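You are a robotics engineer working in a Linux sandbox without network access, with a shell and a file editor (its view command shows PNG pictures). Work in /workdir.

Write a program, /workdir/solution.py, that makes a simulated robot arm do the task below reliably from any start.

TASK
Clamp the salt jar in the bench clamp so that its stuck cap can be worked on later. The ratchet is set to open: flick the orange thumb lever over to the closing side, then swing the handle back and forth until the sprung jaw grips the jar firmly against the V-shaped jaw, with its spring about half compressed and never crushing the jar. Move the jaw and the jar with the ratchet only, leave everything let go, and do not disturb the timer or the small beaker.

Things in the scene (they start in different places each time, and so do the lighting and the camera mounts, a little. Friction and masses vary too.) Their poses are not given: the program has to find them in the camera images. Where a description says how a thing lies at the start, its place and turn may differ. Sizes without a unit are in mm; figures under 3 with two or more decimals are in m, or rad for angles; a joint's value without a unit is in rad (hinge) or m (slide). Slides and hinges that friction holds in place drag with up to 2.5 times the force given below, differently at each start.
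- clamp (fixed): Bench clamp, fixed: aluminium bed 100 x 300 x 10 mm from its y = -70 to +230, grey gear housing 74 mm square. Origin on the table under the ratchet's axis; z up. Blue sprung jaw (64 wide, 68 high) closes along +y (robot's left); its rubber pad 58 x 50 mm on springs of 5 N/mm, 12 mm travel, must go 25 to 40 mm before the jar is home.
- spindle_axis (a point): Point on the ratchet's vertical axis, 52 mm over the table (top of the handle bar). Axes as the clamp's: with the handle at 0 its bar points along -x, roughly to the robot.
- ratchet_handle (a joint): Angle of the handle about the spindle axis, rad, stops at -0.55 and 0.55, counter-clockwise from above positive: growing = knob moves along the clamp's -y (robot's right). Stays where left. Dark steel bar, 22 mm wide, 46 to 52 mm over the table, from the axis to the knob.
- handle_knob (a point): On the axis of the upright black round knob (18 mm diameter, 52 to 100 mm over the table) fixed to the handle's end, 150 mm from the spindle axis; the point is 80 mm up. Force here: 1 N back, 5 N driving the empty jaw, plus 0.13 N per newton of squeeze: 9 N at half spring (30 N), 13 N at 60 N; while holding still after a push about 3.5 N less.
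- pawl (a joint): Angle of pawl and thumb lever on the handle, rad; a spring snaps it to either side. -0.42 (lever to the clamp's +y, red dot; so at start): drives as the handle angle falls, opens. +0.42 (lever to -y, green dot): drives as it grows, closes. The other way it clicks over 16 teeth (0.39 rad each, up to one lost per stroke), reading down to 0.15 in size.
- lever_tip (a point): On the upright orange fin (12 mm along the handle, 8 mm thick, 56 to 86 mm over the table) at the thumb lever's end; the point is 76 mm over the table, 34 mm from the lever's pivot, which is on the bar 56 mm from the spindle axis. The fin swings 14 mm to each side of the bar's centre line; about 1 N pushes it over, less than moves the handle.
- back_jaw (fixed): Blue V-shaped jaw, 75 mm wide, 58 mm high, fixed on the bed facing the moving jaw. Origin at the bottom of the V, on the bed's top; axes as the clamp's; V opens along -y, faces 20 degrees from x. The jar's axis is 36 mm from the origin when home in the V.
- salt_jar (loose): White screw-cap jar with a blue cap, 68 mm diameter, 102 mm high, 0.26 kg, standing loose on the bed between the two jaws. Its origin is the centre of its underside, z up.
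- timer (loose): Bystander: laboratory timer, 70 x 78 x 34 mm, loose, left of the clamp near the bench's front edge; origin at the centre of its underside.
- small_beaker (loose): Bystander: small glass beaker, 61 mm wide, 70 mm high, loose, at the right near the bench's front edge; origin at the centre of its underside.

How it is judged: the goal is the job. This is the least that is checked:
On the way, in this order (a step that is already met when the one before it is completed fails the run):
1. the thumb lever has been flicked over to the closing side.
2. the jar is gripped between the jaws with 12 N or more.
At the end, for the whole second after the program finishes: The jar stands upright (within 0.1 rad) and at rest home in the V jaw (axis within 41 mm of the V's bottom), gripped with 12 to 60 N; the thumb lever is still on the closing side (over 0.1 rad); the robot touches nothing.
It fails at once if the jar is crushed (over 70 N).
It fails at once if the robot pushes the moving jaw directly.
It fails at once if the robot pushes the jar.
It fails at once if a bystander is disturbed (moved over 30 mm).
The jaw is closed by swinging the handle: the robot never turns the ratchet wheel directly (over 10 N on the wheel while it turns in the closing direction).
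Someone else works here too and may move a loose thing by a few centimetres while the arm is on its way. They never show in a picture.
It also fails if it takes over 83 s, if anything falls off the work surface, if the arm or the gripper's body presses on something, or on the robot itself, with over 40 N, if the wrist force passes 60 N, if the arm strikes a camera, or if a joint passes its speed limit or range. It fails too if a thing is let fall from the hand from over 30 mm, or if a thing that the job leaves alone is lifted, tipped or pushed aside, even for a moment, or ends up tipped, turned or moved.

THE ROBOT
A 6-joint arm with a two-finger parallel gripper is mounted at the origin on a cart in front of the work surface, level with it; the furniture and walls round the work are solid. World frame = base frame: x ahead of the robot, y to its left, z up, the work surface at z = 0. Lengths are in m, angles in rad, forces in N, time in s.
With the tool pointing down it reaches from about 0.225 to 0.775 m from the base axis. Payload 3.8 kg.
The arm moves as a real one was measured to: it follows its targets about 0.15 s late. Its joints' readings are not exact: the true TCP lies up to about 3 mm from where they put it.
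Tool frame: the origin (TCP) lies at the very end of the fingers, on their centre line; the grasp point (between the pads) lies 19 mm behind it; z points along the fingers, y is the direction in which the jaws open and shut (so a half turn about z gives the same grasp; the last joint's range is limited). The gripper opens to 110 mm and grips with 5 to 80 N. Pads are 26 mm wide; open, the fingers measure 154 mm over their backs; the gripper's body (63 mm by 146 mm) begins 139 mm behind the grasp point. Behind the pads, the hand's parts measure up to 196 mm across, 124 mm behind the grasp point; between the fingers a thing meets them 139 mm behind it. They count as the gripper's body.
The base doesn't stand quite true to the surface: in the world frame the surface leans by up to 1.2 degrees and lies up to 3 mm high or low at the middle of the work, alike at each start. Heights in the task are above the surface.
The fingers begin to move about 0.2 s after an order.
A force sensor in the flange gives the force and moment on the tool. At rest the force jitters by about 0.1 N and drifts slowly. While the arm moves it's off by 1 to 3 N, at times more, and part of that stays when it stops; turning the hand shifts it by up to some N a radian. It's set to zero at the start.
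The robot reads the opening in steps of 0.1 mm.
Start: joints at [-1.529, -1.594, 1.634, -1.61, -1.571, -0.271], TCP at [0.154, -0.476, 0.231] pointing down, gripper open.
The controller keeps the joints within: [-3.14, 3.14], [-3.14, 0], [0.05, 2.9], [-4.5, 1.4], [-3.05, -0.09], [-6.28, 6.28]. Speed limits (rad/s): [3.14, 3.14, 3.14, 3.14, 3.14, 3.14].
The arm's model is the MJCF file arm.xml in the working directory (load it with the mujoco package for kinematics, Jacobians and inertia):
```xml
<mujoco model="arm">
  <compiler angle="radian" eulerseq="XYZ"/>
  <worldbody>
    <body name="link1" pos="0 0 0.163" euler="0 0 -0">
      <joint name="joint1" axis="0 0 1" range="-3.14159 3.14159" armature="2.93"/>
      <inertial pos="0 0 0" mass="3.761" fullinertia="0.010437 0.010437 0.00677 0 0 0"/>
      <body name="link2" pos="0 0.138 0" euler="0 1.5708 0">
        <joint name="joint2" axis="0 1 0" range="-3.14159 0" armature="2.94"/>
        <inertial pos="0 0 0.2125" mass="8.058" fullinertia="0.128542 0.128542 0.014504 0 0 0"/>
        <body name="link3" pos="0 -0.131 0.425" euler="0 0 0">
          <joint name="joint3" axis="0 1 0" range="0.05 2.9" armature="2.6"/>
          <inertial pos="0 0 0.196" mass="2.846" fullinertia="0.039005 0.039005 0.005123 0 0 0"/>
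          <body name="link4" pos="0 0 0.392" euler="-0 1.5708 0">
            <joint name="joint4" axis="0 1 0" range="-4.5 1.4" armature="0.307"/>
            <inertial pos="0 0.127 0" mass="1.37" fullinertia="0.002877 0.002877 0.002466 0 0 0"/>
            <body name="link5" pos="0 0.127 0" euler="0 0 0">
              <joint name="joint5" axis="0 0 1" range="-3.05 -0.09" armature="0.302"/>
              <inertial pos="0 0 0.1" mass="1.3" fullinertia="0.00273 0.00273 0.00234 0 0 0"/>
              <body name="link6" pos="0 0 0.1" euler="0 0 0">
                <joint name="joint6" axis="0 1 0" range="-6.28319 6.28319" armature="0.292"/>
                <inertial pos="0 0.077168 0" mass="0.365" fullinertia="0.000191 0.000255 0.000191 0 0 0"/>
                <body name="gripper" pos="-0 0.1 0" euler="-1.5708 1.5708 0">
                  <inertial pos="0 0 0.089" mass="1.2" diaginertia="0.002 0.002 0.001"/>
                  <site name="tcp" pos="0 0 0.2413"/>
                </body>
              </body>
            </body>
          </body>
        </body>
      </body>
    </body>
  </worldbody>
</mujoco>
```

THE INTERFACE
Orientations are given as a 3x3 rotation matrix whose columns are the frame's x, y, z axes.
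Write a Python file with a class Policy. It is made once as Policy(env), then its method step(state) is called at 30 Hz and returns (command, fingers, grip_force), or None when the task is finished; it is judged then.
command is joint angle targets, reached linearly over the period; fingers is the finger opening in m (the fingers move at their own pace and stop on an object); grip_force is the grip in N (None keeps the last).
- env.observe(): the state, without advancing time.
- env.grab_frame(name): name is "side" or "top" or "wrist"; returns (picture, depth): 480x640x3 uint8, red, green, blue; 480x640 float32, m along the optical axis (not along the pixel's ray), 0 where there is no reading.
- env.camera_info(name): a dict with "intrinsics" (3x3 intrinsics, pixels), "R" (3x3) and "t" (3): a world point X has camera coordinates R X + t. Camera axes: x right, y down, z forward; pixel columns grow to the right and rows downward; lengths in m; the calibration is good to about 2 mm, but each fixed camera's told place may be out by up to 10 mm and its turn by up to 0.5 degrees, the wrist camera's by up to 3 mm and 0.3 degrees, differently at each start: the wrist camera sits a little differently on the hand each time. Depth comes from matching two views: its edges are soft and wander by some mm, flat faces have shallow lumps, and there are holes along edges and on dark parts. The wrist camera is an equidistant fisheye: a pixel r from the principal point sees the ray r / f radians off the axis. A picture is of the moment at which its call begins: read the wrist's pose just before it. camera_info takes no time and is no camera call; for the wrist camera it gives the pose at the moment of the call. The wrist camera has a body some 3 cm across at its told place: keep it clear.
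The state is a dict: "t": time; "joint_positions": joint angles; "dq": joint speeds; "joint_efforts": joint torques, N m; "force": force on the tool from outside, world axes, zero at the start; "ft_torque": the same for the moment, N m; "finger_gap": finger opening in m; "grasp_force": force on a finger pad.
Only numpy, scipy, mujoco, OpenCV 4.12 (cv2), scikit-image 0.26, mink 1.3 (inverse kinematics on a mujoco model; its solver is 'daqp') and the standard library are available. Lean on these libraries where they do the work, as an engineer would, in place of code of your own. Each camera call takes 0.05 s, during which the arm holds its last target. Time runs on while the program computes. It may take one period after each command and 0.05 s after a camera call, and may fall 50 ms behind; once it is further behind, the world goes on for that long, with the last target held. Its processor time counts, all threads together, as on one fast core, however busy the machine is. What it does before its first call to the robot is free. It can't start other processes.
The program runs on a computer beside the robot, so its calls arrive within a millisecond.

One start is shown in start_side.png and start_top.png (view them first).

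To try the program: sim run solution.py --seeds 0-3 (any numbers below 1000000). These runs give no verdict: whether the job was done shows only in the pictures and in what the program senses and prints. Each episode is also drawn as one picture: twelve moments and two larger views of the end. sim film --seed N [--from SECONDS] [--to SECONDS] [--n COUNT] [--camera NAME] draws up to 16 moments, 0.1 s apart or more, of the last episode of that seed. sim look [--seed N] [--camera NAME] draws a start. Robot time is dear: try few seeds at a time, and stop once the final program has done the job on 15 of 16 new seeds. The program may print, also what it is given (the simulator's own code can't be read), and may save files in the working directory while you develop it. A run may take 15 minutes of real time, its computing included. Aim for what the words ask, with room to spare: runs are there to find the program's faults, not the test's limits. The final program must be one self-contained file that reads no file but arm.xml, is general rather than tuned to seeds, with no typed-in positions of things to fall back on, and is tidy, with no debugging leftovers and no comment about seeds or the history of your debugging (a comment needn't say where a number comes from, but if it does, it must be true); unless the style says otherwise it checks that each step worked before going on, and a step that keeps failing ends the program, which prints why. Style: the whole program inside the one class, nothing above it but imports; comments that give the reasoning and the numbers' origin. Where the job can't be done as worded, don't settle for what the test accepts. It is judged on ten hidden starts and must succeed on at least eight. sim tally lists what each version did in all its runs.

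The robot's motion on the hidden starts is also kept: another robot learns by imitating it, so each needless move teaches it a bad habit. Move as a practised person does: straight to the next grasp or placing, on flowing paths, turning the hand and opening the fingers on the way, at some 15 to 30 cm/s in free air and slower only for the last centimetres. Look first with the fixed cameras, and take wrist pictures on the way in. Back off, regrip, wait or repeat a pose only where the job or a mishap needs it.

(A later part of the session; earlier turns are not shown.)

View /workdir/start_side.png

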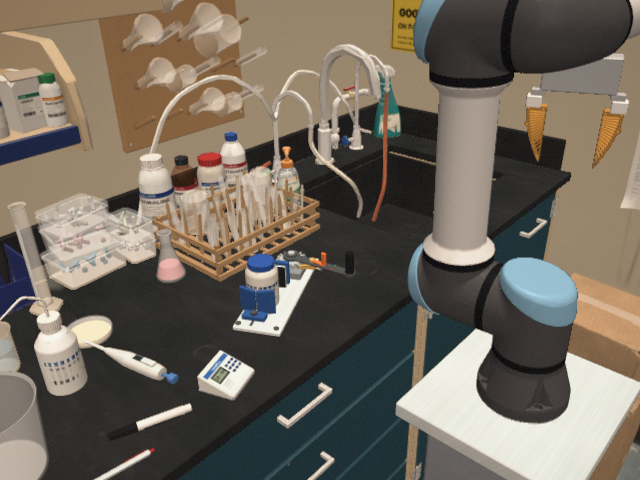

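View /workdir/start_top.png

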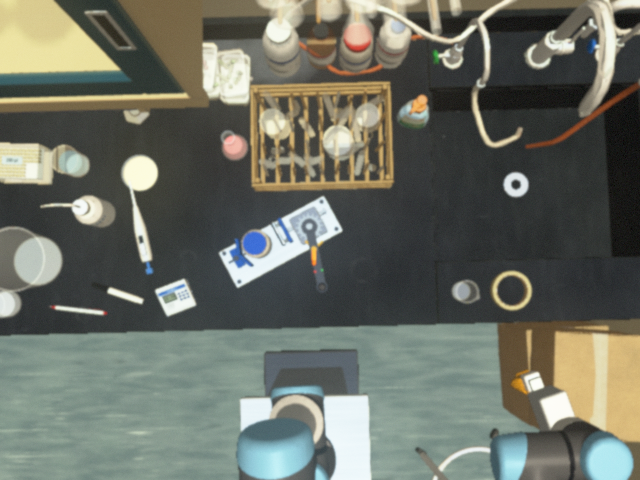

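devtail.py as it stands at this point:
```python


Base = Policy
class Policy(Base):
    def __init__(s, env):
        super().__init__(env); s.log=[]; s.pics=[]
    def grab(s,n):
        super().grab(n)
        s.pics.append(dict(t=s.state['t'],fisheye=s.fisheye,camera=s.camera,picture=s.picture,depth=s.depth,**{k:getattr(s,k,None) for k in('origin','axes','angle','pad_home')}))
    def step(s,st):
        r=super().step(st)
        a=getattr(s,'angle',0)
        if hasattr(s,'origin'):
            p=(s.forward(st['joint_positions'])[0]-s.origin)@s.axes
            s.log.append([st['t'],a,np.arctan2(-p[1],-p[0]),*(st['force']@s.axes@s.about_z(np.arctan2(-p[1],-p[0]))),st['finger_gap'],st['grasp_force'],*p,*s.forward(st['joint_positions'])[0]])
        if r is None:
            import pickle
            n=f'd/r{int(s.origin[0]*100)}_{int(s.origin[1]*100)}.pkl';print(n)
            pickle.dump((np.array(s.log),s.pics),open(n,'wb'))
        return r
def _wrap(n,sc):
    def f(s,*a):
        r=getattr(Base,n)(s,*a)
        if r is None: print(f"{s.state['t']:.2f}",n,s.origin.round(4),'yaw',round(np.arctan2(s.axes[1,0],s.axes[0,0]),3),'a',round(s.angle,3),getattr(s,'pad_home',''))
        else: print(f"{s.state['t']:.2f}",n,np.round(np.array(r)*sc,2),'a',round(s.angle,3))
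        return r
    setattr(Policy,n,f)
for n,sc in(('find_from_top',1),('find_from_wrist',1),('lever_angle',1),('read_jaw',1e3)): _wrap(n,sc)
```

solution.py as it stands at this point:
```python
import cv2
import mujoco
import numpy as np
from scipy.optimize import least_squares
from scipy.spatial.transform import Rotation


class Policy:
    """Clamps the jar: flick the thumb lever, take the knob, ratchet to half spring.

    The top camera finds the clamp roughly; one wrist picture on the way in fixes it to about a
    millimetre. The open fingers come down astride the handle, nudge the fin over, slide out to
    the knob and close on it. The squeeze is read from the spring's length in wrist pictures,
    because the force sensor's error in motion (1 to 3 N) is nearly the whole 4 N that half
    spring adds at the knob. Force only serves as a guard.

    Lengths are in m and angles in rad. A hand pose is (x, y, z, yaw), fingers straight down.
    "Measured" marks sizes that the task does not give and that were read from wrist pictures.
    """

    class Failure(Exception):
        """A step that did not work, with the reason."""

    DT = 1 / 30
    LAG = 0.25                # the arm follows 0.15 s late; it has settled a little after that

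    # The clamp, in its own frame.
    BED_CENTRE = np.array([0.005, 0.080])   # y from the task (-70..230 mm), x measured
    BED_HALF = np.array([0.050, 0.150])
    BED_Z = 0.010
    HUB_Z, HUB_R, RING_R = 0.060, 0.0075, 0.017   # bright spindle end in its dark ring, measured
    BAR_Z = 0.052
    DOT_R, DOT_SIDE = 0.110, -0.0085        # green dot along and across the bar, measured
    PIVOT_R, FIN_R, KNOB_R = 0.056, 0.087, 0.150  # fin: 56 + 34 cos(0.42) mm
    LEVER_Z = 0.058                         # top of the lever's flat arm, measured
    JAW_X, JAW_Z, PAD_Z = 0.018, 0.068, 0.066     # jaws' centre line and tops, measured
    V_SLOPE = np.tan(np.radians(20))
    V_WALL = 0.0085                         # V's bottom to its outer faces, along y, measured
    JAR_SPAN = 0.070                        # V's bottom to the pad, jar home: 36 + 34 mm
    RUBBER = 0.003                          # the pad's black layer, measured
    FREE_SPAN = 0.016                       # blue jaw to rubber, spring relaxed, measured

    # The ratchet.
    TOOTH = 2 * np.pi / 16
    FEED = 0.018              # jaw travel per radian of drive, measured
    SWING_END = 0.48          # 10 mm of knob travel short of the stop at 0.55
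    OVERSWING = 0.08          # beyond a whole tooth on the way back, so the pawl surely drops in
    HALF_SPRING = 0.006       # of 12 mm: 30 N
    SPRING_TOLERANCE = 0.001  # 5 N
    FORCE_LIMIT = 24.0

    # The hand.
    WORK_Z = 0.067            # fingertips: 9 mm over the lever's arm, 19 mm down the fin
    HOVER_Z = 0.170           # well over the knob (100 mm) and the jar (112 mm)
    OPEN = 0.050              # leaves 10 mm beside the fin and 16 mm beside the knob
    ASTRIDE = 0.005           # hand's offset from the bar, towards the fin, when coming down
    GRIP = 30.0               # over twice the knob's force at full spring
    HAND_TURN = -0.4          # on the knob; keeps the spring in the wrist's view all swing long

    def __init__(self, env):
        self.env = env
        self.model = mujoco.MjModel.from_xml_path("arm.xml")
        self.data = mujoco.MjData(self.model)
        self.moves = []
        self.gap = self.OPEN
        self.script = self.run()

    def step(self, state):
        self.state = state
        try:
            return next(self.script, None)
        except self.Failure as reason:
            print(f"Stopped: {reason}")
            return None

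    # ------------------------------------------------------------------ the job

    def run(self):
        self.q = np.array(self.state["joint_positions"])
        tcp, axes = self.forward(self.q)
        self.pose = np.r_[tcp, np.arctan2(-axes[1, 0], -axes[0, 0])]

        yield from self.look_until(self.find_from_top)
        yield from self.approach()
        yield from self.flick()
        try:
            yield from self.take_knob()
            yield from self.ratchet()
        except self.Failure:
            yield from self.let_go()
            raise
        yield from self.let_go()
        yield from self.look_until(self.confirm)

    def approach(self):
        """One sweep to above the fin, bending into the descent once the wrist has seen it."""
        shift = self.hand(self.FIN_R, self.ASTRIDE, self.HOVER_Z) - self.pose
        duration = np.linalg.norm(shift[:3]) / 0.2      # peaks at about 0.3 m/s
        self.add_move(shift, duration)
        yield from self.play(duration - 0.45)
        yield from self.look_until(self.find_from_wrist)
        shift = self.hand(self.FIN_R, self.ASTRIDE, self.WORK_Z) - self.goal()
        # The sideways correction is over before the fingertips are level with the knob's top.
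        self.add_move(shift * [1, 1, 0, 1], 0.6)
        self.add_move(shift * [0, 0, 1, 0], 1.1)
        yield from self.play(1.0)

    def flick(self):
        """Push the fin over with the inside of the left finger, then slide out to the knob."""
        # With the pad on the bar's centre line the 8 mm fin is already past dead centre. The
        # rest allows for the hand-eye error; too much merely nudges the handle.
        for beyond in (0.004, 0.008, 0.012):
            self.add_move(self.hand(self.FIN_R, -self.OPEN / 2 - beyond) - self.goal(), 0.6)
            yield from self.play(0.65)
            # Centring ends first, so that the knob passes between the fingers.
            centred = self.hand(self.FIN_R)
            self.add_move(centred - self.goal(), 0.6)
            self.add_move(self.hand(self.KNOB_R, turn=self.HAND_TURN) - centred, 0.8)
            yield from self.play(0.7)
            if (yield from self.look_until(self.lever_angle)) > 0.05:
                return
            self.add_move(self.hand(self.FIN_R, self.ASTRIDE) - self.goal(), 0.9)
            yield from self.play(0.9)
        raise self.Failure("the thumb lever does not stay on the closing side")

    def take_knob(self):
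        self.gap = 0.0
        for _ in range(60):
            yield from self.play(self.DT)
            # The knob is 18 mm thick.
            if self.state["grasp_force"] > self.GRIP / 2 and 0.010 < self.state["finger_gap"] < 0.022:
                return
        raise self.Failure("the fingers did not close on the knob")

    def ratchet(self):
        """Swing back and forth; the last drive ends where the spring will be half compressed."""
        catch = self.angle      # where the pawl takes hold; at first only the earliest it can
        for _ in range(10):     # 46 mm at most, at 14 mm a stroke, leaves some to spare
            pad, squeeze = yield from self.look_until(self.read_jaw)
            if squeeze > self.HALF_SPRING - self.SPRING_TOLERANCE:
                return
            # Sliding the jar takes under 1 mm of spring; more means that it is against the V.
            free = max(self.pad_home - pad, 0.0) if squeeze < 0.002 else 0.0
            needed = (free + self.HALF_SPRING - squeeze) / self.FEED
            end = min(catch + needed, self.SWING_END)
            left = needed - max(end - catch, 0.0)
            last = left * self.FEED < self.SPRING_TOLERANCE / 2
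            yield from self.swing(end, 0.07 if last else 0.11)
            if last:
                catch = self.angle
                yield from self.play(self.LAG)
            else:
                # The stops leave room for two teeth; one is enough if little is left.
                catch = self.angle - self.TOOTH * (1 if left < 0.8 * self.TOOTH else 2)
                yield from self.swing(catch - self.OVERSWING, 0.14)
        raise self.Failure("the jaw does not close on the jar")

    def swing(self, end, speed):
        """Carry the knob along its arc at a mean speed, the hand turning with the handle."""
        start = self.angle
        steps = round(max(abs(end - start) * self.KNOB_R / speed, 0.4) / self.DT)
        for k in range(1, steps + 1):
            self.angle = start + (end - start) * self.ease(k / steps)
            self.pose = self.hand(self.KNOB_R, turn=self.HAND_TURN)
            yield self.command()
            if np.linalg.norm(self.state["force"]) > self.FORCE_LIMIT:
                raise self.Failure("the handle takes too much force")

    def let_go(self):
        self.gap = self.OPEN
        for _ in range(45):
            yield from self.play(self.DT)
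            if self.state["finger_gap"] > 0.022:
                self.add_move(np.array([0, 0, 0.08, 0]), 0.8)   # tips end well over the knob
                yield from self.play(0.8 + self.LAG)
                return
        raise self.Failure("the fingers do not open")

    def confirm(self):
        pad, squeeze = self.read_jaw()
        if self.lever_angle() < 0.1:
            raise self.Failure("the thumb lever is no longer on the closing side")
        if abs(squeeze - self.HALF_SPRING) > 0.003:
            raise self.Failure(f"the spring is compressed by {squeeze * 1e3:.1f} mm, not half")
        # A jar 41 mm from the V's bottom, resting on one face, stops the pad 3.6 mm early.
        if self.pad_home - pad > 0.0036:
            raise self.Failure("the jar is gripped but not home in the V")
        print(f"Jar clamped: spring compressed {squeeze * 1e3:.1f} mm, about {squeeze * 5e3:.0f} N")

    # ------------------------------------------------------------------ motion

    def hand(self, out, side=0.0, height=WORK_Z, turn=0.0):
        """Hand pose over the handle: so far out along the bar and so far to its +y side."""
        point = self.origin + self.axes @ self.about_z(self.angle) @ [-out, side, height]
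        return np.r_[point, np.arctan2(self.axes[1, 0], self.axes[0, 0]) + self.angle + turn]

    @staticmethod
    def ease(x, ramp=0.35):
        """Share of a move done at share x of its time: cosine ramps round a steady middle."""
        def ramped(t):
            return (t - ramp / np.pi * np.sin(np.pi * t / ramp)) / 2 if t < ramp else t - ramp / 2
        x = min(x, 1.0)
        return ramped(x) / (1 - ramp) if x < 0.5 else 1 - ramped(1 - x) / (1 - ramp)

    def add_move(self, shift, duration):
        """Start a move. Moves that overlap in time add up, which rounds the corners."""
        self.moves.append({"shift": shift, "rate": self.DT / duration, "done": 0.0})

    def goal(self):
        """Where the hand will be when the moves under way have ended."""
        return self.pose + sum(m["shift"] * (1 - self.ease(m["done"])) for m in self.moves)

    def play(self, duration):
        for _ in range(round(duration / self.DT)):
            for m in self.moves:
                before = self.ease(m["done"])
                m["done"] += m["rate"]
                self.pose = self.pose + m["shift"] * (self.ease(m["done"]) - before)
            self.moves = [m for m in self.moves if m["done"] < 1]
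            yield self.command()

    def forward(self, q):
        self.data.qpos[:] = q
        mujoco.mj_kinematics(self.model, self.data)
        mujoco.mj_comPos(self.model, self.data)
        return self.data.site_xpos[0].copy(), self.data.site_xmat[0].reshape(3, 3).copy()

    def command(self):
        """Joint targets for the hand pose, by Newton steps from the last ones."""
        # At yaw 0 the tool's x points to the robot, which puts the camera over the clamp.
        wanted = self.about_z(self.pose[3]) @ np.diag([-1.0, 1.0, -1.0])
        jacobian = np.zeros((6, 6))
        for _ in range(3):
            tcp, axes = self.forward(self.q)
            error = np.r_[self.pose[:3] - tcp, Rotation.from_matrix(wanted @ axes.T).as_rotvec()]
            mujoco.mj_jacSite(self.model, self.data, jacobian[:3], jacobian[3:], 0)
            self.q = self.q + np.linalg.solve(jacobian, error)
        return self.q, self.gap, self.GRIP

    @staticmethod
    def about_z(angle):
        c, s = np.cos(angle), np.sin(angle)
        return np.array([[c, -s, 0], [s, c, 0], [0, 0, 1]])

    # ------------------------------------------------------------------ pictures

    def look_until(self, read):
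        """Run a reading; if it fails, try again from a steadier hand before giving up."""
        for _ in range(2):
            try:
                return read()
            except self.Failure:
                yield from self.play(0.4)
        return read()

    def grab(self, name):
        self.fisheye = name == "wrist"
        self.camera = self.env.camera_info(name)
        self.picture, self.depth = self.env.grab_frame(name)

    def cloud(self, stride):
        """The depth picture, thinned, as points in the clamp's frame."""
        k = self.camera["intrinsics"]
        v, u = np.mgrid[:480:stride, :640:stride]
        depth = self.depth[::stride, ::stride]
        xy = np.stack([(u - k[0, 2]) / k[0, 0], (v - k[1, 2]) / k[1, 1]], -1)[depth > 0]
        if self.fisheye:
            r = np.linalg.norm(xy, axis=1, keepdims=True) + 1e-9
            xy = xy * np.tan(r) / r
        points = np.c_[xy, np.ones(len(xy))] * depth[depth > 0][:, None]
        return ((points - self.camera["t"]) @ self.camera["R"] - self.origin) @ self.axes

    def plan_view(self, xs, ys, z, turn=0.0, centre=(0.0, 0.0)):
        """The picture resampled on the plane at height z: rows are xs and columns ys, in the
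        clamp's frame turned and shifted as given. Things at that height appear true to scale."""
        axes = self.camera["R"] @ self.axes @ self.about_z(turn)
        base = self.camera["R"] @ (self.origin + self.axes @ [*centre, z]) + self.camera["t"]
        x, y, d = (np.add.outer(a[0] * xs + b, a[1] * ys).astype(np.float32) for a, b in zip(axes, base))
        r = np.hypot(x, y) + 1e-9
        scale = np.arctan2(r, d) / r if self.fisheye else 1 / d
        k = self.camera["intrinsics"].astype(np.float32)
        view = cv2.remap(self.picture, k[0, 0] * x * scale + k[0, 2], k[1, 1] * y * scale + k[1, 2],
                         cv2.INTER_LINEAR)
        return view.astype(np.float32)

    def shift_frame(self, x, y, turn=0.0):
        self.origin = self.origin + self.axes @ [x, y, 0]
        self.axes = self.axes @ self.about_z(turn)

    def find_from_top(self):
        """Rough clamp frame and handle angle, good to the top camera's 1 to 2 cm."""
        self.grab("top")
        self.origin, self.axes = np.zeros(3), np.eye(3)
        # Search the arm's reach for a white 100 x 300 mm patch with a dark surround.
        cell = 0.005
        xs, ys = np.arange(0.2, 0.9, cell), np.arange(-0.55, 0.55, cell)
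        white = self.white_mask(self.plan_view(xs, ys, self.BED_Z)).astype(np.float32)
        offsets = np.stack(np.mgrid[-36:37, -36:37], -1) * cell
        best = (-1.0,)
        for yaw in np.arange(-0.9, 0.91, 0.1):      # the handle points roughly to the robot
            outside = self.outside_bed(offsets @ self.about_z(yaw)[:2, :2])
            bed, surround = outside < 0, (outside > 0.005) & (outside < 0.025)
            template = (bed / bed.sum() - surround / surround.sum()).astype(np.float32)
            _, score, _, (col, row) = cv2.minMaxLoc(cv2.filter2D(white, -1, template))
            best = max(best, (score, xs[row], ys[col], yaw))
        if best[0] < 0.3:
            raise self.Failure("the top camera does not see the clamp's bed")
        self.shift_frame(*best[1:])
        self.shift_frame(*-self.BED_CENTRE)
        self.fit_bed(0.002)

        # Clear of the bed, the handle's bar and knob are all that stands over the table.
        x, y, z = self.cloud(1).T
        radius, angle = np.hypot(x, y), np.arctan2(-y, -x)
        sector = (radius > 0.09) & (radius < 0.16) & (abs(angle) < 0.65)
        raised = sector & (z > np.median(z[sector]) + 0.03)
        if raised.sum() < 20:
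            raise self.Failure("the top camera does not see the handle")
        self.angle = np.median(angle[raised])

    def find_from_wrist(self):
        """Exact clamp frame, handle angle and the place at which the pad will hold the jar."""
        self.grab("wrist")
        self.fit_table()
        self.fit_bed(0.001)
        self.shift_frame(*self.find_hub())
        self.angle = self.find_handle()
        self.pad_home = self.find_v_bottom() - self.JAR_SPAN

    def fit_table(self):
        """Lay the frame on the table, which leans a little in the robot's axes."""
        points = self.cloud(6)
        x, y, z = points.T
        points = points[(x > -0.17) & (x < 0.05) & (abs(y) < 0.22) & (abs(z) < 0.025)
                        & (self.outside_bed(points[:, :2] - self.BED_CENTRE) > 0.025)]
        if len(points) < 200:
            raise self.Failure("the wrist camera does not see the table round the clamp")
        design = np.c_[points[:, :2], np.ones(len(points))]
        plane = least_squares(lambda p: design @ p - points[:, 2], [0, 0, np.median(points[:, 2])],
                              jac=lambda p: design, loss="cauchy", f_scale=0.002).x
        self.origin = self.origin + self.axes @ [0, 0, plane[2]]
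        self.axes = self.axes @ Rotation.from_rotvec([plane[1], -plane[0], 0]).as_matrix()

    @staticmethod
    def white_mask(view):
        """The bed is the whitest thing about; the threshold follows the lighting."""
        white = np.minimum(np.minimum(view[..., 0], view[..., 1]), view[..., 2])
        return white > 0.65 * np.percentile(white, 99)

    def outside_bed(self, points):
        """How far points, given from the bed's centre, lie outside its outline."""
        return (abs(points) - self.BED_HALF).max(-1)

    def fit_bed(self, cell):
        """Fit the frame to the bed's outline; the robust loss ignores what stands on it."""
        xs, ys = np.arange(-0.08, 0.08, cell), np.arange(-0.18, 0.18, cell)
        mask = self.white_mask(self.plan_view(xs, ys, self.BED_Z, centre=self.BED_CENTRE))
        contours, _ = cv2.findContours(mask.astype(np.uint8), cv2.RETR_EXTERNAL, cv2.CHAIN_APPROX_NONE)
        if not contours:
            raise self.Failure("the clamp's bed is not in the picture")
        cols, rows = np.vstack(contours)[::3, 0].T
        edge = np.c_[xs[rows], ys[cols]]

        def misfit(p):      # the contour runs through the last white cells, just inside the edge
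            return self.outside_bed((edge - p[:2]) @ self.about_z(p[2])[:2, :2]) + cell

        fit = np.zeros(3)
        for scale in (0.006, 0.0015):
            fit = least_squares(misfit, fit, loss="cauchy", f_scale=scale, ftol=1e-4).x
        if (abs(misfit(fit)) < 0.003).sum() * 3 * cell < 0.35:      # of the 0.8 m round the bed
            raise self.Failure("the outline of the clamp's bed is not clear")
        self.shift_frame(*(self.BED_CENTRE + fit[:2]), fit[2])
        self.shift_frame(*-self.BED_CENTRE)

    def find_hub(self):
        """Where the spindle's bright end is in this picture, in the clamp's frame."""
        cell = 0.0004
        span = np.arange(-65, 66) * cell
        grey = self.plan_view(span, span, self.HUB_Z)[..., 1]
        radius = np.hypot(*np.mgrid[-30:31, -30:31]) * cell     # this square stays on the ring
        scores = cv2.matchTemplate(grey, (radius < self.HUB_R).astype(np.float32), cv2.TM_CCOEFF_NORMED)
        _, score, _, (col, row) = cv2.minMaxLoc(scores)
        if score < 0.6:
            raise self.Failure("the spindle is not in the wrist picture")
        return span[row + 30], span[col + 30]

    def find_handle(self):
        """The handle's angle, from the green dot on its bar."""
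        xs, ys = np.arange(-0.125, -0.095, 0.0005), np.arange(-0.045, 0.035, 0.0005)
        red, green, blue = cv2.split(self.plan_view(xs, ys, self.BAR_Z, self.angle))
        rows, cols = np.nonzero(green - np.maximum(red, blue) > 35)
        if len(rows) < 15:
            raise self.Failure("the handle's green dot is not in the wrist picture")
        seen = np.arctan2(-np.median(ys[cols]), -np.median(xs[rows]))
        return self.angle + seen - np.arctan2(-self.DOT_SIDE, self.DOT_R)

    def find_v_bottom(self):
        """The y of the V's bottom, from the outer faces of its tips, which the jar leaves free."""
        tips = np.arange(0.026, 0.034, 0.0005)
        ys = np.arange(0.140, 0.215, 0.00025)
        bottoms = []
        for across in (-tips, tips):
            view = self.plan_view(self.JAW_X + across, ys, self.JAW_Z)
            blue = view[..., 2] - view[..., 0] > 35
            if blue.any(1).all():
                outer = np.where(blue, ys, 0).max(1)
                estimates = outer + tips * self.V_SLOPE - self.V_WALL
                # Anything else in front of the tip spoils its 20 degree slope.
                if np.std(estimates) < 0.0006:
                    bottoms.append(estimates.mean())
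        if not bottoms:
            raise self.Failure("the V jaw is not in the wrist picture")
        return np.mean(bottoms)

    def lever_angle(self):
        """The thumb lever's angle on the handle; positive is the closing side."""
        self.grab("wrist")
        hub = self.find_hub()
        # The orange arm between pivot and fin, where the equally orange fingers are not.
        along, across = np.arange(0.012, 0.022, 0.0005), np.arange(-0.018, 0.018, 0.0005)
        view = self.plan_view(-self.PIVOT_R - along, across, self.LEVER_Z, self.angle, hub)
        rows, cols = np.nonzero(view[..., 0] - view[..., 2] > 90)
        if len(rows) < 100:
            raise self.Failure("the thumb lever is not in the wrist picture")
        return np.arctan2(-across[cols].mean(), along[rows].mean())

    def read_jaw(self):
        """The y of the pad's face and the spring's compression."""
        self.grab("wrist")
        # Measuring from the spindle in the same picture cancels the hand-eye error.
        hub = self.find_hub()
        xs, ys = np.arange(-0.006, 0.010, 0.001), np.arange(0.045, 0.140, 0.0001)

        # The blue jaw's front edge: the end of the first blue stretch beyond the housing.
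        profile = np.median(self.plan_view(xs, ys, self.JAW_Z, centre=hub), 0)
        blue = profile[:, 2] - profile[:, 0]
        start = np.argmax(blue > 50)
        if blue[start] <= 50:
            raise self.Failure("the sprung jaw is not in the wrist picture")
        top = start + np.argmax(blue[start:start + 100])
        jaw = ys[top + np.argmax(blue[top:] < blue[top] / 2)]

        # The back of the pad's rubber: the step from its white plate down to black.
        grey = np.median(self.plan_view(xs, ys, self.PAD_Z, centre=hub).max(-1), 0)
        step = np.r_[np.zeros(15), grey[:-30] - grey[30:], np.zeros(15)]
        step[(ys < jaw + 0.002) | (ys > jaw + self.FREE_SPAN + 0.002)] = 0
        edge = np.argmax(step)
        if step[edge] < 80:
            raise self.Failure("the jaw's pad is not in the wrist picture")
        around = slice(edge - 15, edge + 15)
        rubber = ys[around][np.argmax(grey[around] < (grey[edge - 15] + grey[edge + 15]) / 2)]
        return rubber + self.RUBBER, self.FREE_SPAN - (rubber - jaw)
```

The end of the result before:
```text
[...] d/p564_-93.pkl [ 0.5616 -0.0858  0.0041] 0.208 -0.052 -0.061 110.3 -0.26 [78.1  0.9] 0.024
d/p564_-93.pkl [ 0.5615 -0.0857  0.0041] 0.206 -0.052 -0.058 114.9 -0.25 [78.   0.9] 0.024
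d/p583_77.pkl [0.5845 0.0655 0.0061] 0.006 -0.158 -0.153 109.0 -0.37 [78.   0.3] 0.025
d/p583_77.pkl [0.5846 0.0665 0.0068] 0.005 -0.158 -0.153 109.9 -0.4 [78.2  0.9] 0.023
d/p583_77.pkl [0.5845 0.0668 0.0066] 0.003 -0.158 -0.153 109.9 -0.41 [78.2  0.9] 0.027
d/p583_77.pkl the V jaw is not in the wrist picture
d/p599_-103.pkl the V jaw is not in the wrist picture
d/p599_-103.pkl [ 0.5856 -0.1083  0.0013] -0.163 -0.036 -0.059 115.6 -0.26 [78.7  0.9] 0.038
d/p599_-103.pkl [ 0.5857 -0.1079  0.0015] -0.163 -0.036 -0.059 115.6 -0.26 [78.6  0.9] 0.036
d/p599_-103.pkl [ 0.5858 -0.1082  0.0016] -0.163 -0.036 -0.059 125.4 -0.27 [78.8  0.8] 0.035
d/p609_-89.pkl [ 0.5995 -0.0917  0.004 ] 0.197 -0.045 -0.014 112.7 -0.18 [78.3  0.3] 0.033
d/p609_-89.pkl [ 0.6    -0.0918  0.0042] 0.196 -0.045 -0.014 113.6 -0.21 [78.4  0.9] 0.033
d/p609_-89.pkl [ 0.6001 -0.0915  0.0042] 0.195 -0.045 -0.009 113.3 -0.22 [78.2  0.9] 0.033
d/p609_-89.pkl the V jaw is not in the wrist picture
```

```bash
cd /workdir; python3 - <<'E'
s=open('solution.py').read()
def rep(a,b):
    global s
    assert a in s,a
    s=s.replace(a,b)
rep('''        self.pad_home = self.find_v_bottom() - self.JAR_SPAN
''','')
rep('"""Exact clamp frame, handle angle and the place at which the pad will hold the jar."""','"""Exact clamp frame and handle angle."""')
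a=s.index("    def find_v_bottom");b=s.index("    def lever_angle")
s=s[:a]+'''    def find_pad_home(self):
        """The y at which the pad will hold the jar, from the outer face of the V's near tip.
        With the handle swung back, the jar does not hide that tip from the wrist camera."""
        tip, ys = np.arange(0.027, 0.033, 0.0005), np.arange(0.140, 0.215, 0.00025)
        view = self.plan_view(self.JAW_X - tip, ys, self.JAW_Z, centre=self.find_hub())
        blue = view[..., 2] - view[..., 0] > 35
        bottoms = np.where(blue, ys, 0).max(1) + tip * self.V_SLOPE - self.V_WALL
        # Anything else in front of the tip would spoil its 20 degree slope.
        if not blue.any(1).all() or np.std(bottoms) > 0.001:
            raise self.Failure("the V jaw is not in the wrist picture")
        return np.median(bottoms) - self.JAR_SPAN

'''+s[b:]
a=s.index("        catch = self.angle      #");b=s.index("            if squeeze > self.HALF")
s=s[:a]+'''        # The jaw has at least 31 mm to go, more than any one stroke gives.
        yield from self.swing(self.SWING_END, 0.11)
        catch = self.angle - 2 * self.TOOTH     # where the pawl will take hold again
        yield from self.swing(catch - self.OVERSWING, 0.14)
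        self.pad_home = None
        for _ in range(10):     # 46 mm at most, at 14 mm a stroke, leaves some to spare
            pad, squeeze = yield from self.look_until(self.read_jaw)
            if self.pad_home is None:
                self.pad_home = self.find_pad_home()
'''+s[b:]
rep("0.018, 0.068, 0.066 ","0.018, 0.066, 0.0655")
rep("FREE_SPAN = 0.016 ","FREE_SPAN = 0.0155")
open('solution.py','w').write(s)
E
sed -i "s/('read_jaw',1e3))/('read_jaw',1e3),('find_pad_home',1e3))/" devtail.py
cat solution.py devtail.py > dev.py; sim run dev.py --seeds 0-1
```

```text
seed 0: ran (21.85 s)
  peaks (forces smoothed over 0.04 s; joint_speed as a share of its limit): {'wrist_N': 11.69, 'joint_speed': 0.57}
  printed:
    0.00 find_from_top [ 0.6054 -0.0911  0.    ] yaw 0.2 a -0.045 
    2.25 find_from_wrist [ 0.5997 -0.0917  0.0039] yaw 0.196 a -0.013 
    4.67 lever_angle 0.22 a -0.013
    6.65 read_jaw [81.7  0.7] a -0.385
    6.65 find_pad_home 114.51 a -0.385
    8.80 read_jaw [89.6  0.7] a -0.385
    10.95 read_jaw [97.5  0.6] a -0.385
    13.10 read_jaw [105.3   0.7] a -0.385
    15.28 read_jaw [112.7   1. ] a 0.48
    16.67 read_jaw [113.2   0.7] a -0.385
    17.95 read_jaw [112.9   0.9] a 0.062
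    19.07 read_jaw [113.5   6.7] a 0.435
    20.45 read_jaw [113.3   6.5] a 0.435
    20.45 lever_angle 0.27 a 0.435
    Jar clamped: spring compressed 6.5 mm, about 32 N
    d/r59_-9.pkl
seed 1: ran (11.0 s)
  peaks (forces smoothed over 0.04 s; joint_speed as a share of its limit): {'wrist_N': 24.86, 'joint_speed': 0.6}
  printed:
    0.00 find_from_top [0.576 0.078 0.   ] yaw 0.005 a -0.158 
    2.92 find_from_wrist [0.585  0.0665 0.0066] yaw 0.005 a -0.157 
    5.33 lever_angle 0.21 a -0.157
    7.52 read_jaw [80.9  0.6] a -0.385
    7.52 find_pad_home 110.31 a -0.385
    Stopped: the handle takes too much force
    d/r58_6.pkl
seed 0 drawn, picture: /workdir/pics/film_14_0.png
seed 1 drawn, picture: /workdir/pics/film_14_1.png
2 run
```

```bash
cd /workdir; cat > pl.py <<'E'
import pickle,sys,numpy as np,cv2
out=[]
for f in sys.argv[1:]:
    L,pics=pickle.load(open(f,'rb'))
    I=np.full((500,1900,3),255,'u1');T=L[-1,0];X=lambda t:(t/max(T,14)*1860+30)
    for v in range(-20,21,5): cv2.line(I,(0,250-v*11),(1900,250-v*11),(210,210,210));cv2.putText(I,str(v),(0,250-v*11),0,.4,(0,0,0))
    for t in range(int(T)+1): cv2.line(I,(int(X(t)),0),(int(X(t)),500),(225,225,225));cv2.putText(I,str(t),(int(X(t)),495),0,.4,(0,0,0))
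    for c,sc,col in((2,40,(0,0,0)),(3,1,(0,0,255)),(4,1,(0,160,0)),(5,1,(255,0,0)),(6,200,(200,0,200)),(7,.3,(0,180,220))):
        cv2.polylines(I,[np.c_[X(L[:,0]),250-np.clip(L[:,c]*sc,-22,22)*11].astype('i4')],False,col,1,cv2.LINE_AA)
    cv2.putText(I,f+' black angle*40, red radial, green tangential, blue z, magenta gap/5, yellow grip*.3',(40,15),0,.5,(0,0,0))
    out.append(I)
cv2.imwrite('a.png',np.vstack(out))
L,pics=pickle.load(open(sys.argv[1],'rb'))
P=[p['picture'] for p in pics[1:]][:12];P+=[P[0]*0]*(-len(P)%3)
cv2.imwrite('b.png',np.vstack([np.hstack(P[i:i+3]) for i in range(0,len(P),3)])[...,::-1])
E
python3 pl.py d/r59_-9.pkl d/r58_6.pkl
```

View /workdir/a.png

View /workdir/b.png

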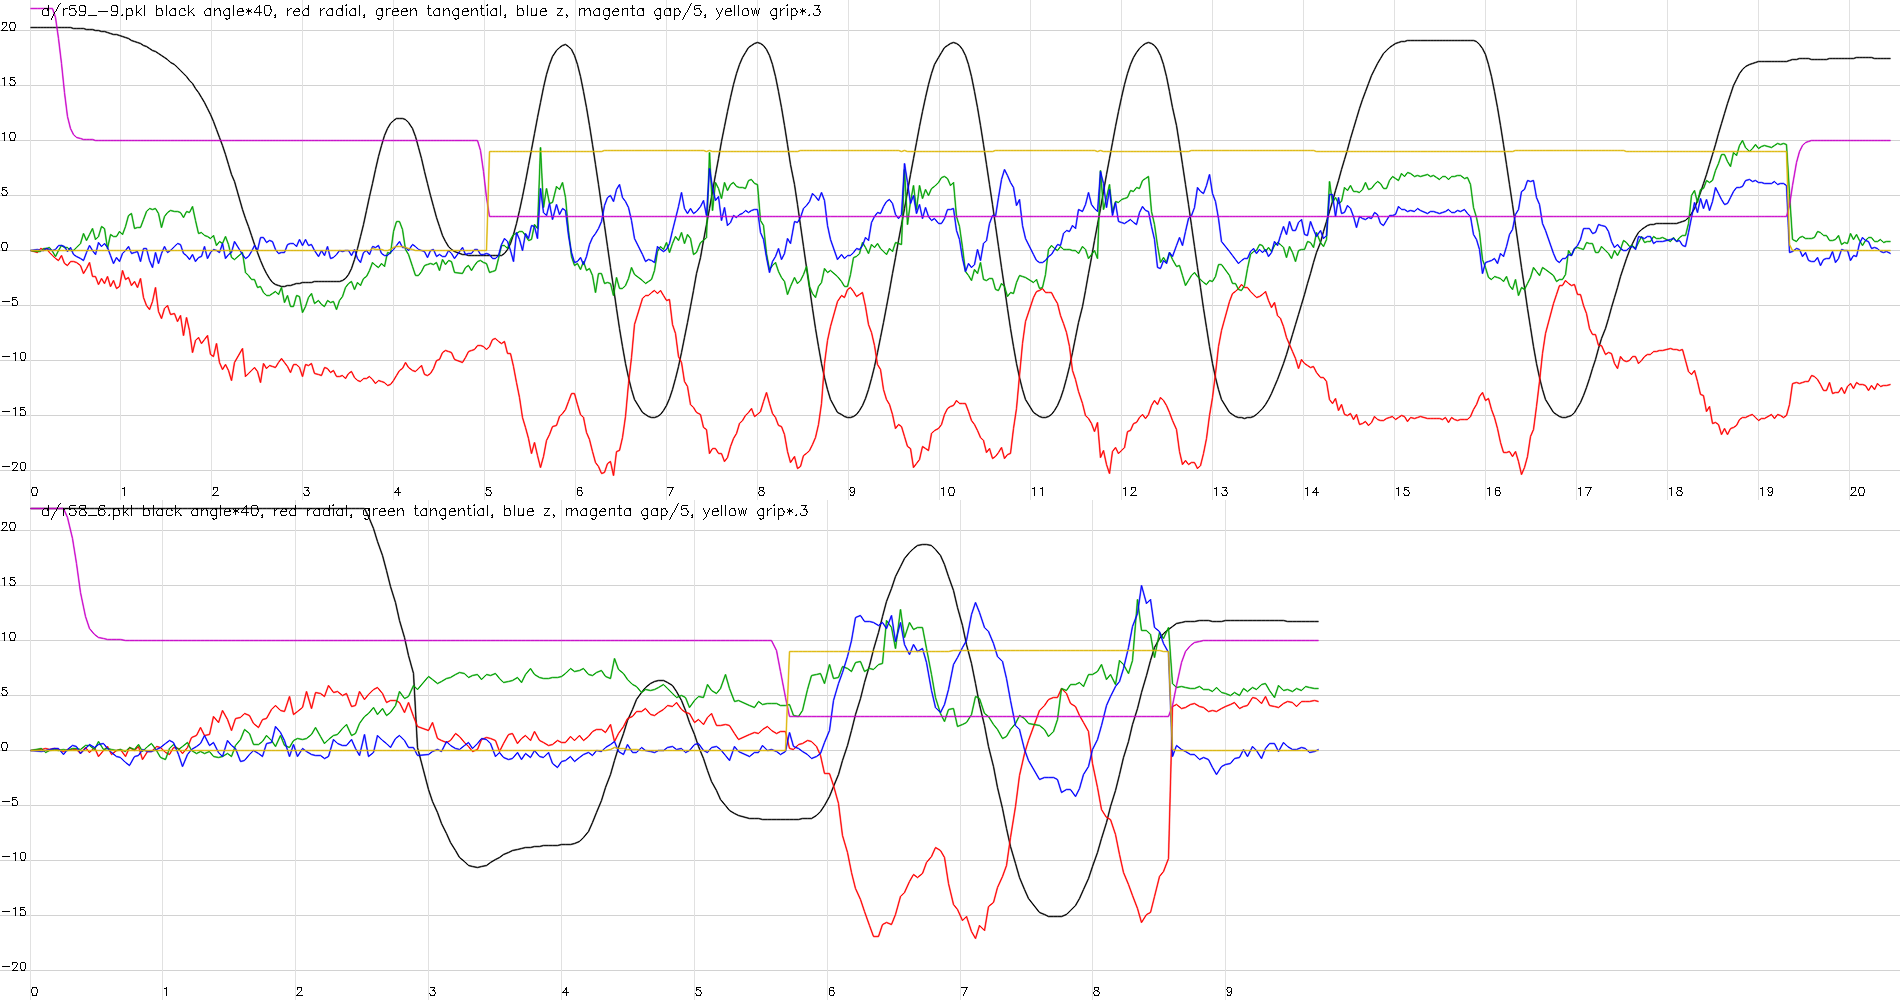

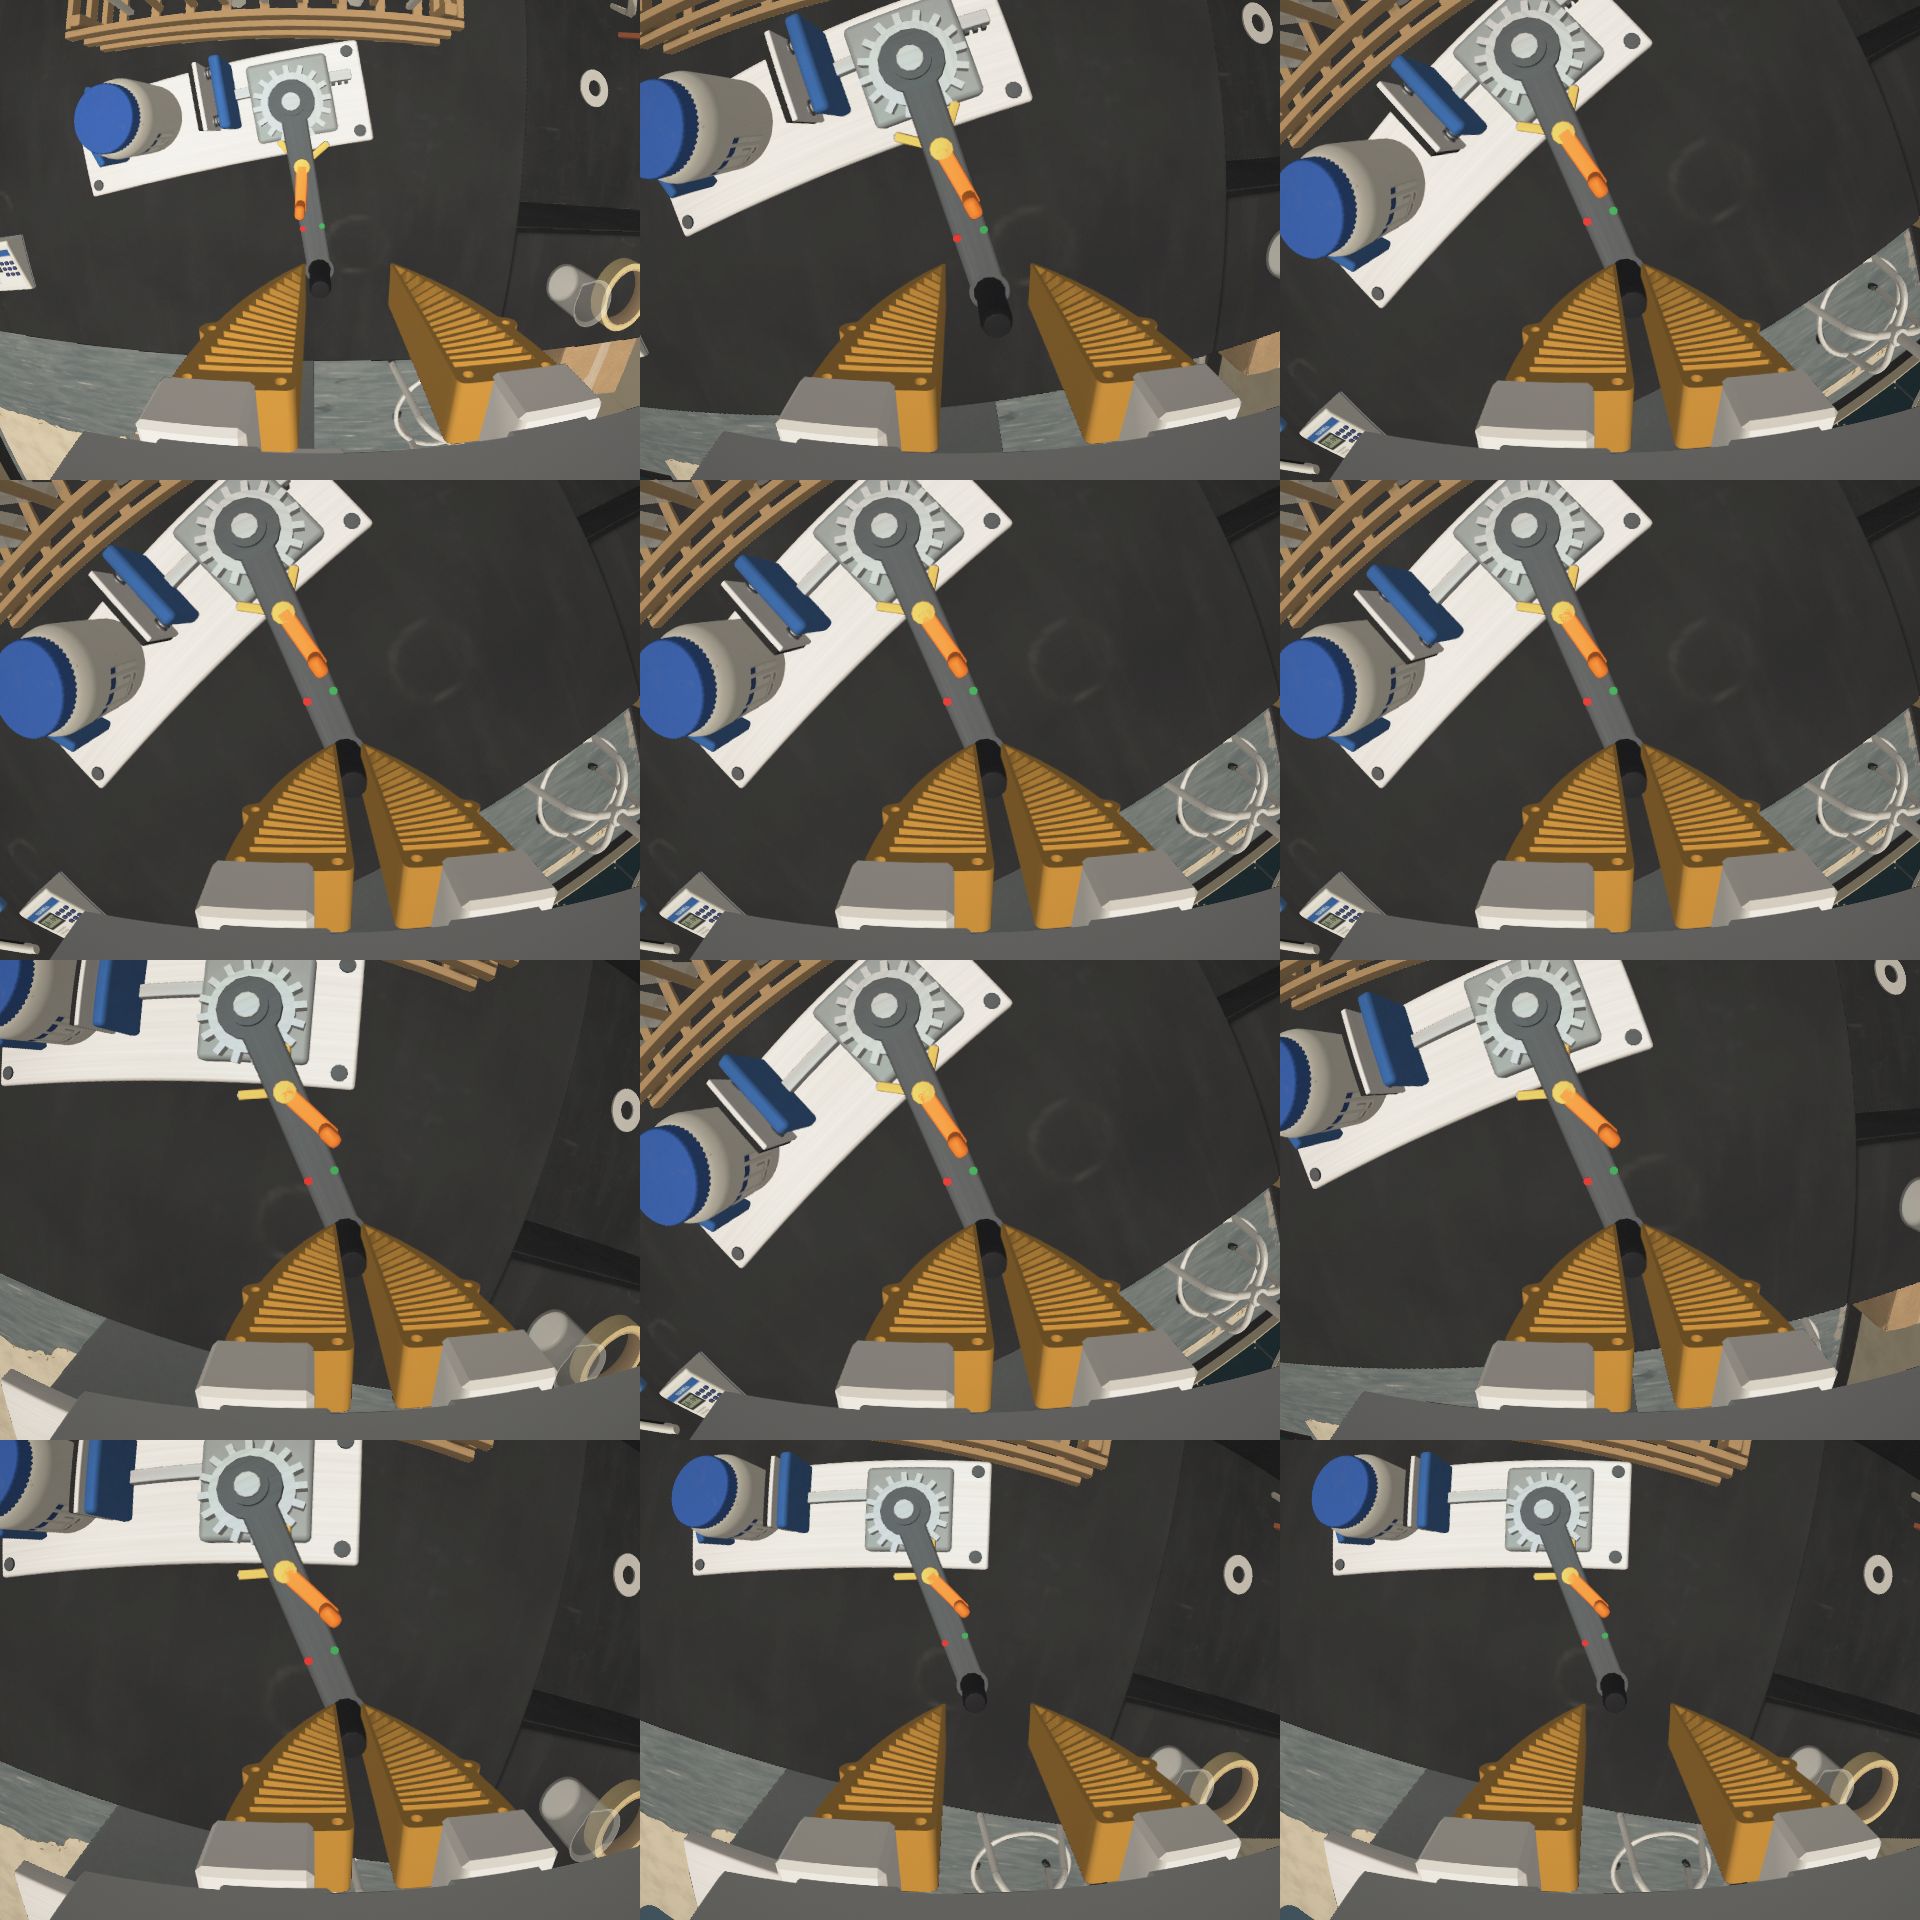

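```bash
cd /workdir; python3 - <<'E'
s=open('solution.py').read()
def rep(a,b):
    global s
    assert a in s,a
    s=s.replace(a,b)
a=s.index("        # The orange arm between");b=s.index("    def read_jaw")
s=s[:a]+'''        # The slant of the orange arm between pivot and fin, short of the equally orange fingers.
        along, across = np.arange(0.0, 0.022, 0.0005), np.arange(-0.020, 0.020, 0.0005)
        view = self.plan_view(-self.PIVOT_R - along, across, self.LEVER_Z, self.angle, hub)
        orange = view[..., 0] - view[..., 2] > 90
        if not orange.any(1).all():
            raise self.Failure("the thumb lever is not in the wrist picture")
        return -np.arctan(np.polyfit(along, orange @ across / orange.sum(1), 1)[0])

'''+s[b:]
rep('''        self.angle = self.find_handle()
''','''        self.angle = self.find_handle()
        self.origin = self.origin - self.hand_eye_error()
''')
rep('''    def find_pad_home''','''    def hand_eye_error(self):
        """How far sideways the wrist camera misplaces the point midway between the fingertips.
        It misplaces the clamp by about as much, which would make the swing bind."""
        tcp, axes = self.forward(self.env.observe()["joint_positions"]) if False else self.seen_from
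        k, to_camera = self.camera["intrinsics"], self.camera["R"]
        along, across = np.arange(-0.016, 0.008, 0.0004), np.arange(-0.010, 0.010, 0.0004)
        errors = []
        for side in (-0.5, 0.5):
            view = self.resample(tcp + axes[:, 1] * side * self.state["finger_gap"], axes, along, across)
            rows, cols = np.nonzero((view[..., 0] - view[..., 2] > 40) & (view[..., 1] - view[..., 2] > 25))
            if len(rows) < 20:
                raise self.Failure("the fingertips are not in the wrist picture")
            errors.append(across[cols[rows <= rows.min() + 2]].mean())
        return axes[:, 1] * np.mean(errors)

    def find_pad_home''')
rep('''self.forward(self.env.observe()["joint_positions"]) if False else self.seen_from
        k, to_camera = self.camera["intrinsics"], self.camera["R"]
''','''self.seen_from
''')
rep('''        self.camera = self.env.camera_info(name)
''','''        self.seen_from = self.forward(self.env.observe()["joint_positions"])
        self.camera = self.env.camera_info(name)
''')
rep('''        axes = self.camera["R"] @ self.axes @ self.about_z(turn)
        base = self.camera["R"] @ (self.origin + self.axes @ [*centre, z]) + self.camera["t"]
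''','''        return self.resample(self.origin + self.axes @ [*centre, z], self.axes @ self.about_z(turn), xs, ys)

    def resample(self, origin, axes, xs, ys):
        """The picture's colours on a grid in the xy plane of a frame given in world axes."""
        axes, base = self.camera["R"] @ axes, self.camera["R"] @ origin + self.camera["t"]
''')
rep("FEED = 0.018 ","FEED = 0.020 ")
rep("FREE_SPAN = 0.0155","FREE_SPAN = 0.0148")
rep("GRIP = 30.0 ","GRIP = 15.0 ")
open('solution.py','w').write(s)
E
cat > o2.py <<'E'
import pickle,glob,numpy as np,cv2
from solution import Policy
class Env:
    def observe(s): return s.f['st']
    def camera_info(s,n): return s.f[n][0]
    def grab_frame(s,n): return s.f[n][1:]
e=Env();P=Policy(e)
for f in sorted(glob.glob('d/g*.pkl')):
    e.f=pickle.load(open(f,'rb'));P.state=e.f['st'];P.grab('wrist')
    try: print(P.hand_eye_error()@P.seen_from[1]*1e3)
    except Exception as x: print(x)
for f in('d/r59_-9.pkl','d/r58_6.pkl'):
    L,_=pickle.load(open(f,'rb'));m=(L[:,7]>20);L=L[m]
    w=np.gradient(L[:,2],L[:,0]);r=np.hypot(L[:,8],L[:,9])
    print('r',np.polyfit(w*w,r,1),'z',np.polyfit(w*w,L[:,10],1),abs(w).max())
    A=np.c_[w*w,L[:,2],w*0+1];print(np.linalg.lstsq(A,L[:,3],rcond=None)[0],np.linalg.lstsq(A,L[:,5],rcond=None)[0])
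E
python3 o2.py
sed -i "s/('find_pad_home',1e3))/('find_pad_home',1e3),('hand_eye_error',1e3))/" devtail.py
cat solution.py devtail.py > exp.py; cat >> exp.py <<'E'
def _r(s):
    s.FORCE_LIMIT=40
    yield from s.swing(.5,.08); yield from s.play(.3); s.read_jaw(); s.lever_angle()
    for a in list(np.arange(.5-.393+.03,-.15,-.03))+[-.42,-.45,-.48,-.5]:
        yield from s.swing(a,.08); yield from s.play(.15); s.lever_angle()
    s.read_jaw()
    yield from s.swing(.5,.08); yield from s.play(.3); s.read_jaw()
    raise s.Failure('end')
Policy.ratchet=_r
E
sim run exp.py --seeds 1
```

```text
[-1.58464345e-16  2.43083004e+00  4.13590306e-22]
[ 3.09802057e-17 -4.01159420e-01  2.06795153e-22]
[-2.97719833e-17  4.00000000e-01 -8.27180613e-22]
[ 1.46030144e-18 -5.21929825e-02  2.58493941e-23]
[ 1.62163474e-17 -6.28518519e-01 -2.06795153e-22]
[-7.31239766e-17  1.23602484e+00  0.00000000e+00]
[ 9.28726992e-18 -3.10000000e-01  0.00000000e+00]
[-1.43164614e-17  3.77777778e-01 -8.27180613e-22]
r [-0.00017157  0.14997224] z [-1.90920001e-05  6.69732044e-02] 1.4165264031386524
[ -5.04805388 -11.9634537   -8.89093406] [1.11753235 1.7979826  1.47924772]
r [-5.78216599e-05  1.50450279e-01] z [-8.55233256e-05  6.68282482e-02] 1.423185436061373
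[ -6.31426838 -18.99881945  -2.4299088 ] [ 4.49609387 13.74429971  1.95840353]
seed 1: ran (20.82 s)
  peaks (forces smoothed over 0.04 s; joint_speed as a share of its limit): {'wrist_N': 6.95, 'joint_speed': 0.35}
  printed:
    0.00 find_from_top [0.576 0.078 0.   ] yaw 0.005 a -0.158 
    2.92 hand_eye_error [0.55 2.51 0.  ] a -0.157
    2.92 find_from_wrist [0.5844 0.0639 0.0066] yaw 0.005 a -0.157 
    5.33 lever_angle 0.22 a -0.157
    7.25 read_jaw [81.2 -0. ] a 0.5
    7.25 lever_angle 0.45 a 0.5
    8.15 lever_angle 0.22 a 0.137
    8.73 lever_angle 0.22 a 0.107
    9.32 lever_angle 0.22 a 0.077
    9.90 lever_angle 0.22 a 0.047
    10.48 lever_angle 0.22 a 0.017
    11.07 lever_angle 0.46 a -0.013
    11.65 lever_angle 0.45 a -0.043
    12.23 lever_angle 0.41 a -0.073
    12.82 lever_angle 0.37 a -0.103
    13.40 lever_angle 0.32 a -0.133
    14.12 lever_angle 0.46 a -0.42
    14.70 lever_angle 0.44 a -0.45
    15.28 lever_angle 0.4 a -0.48
    15.87 lever_angle 0.36 a -0.5
    15.87 read_jaw [81.7 -0.2] a -0.5
    18.13 read_jaw [96.7  0.1] a 0.5
    Stopped: end
    d/r58_6.pkl
seed 1 drawn, picture: /workdir/pics/film_15_1.png
1 run
```

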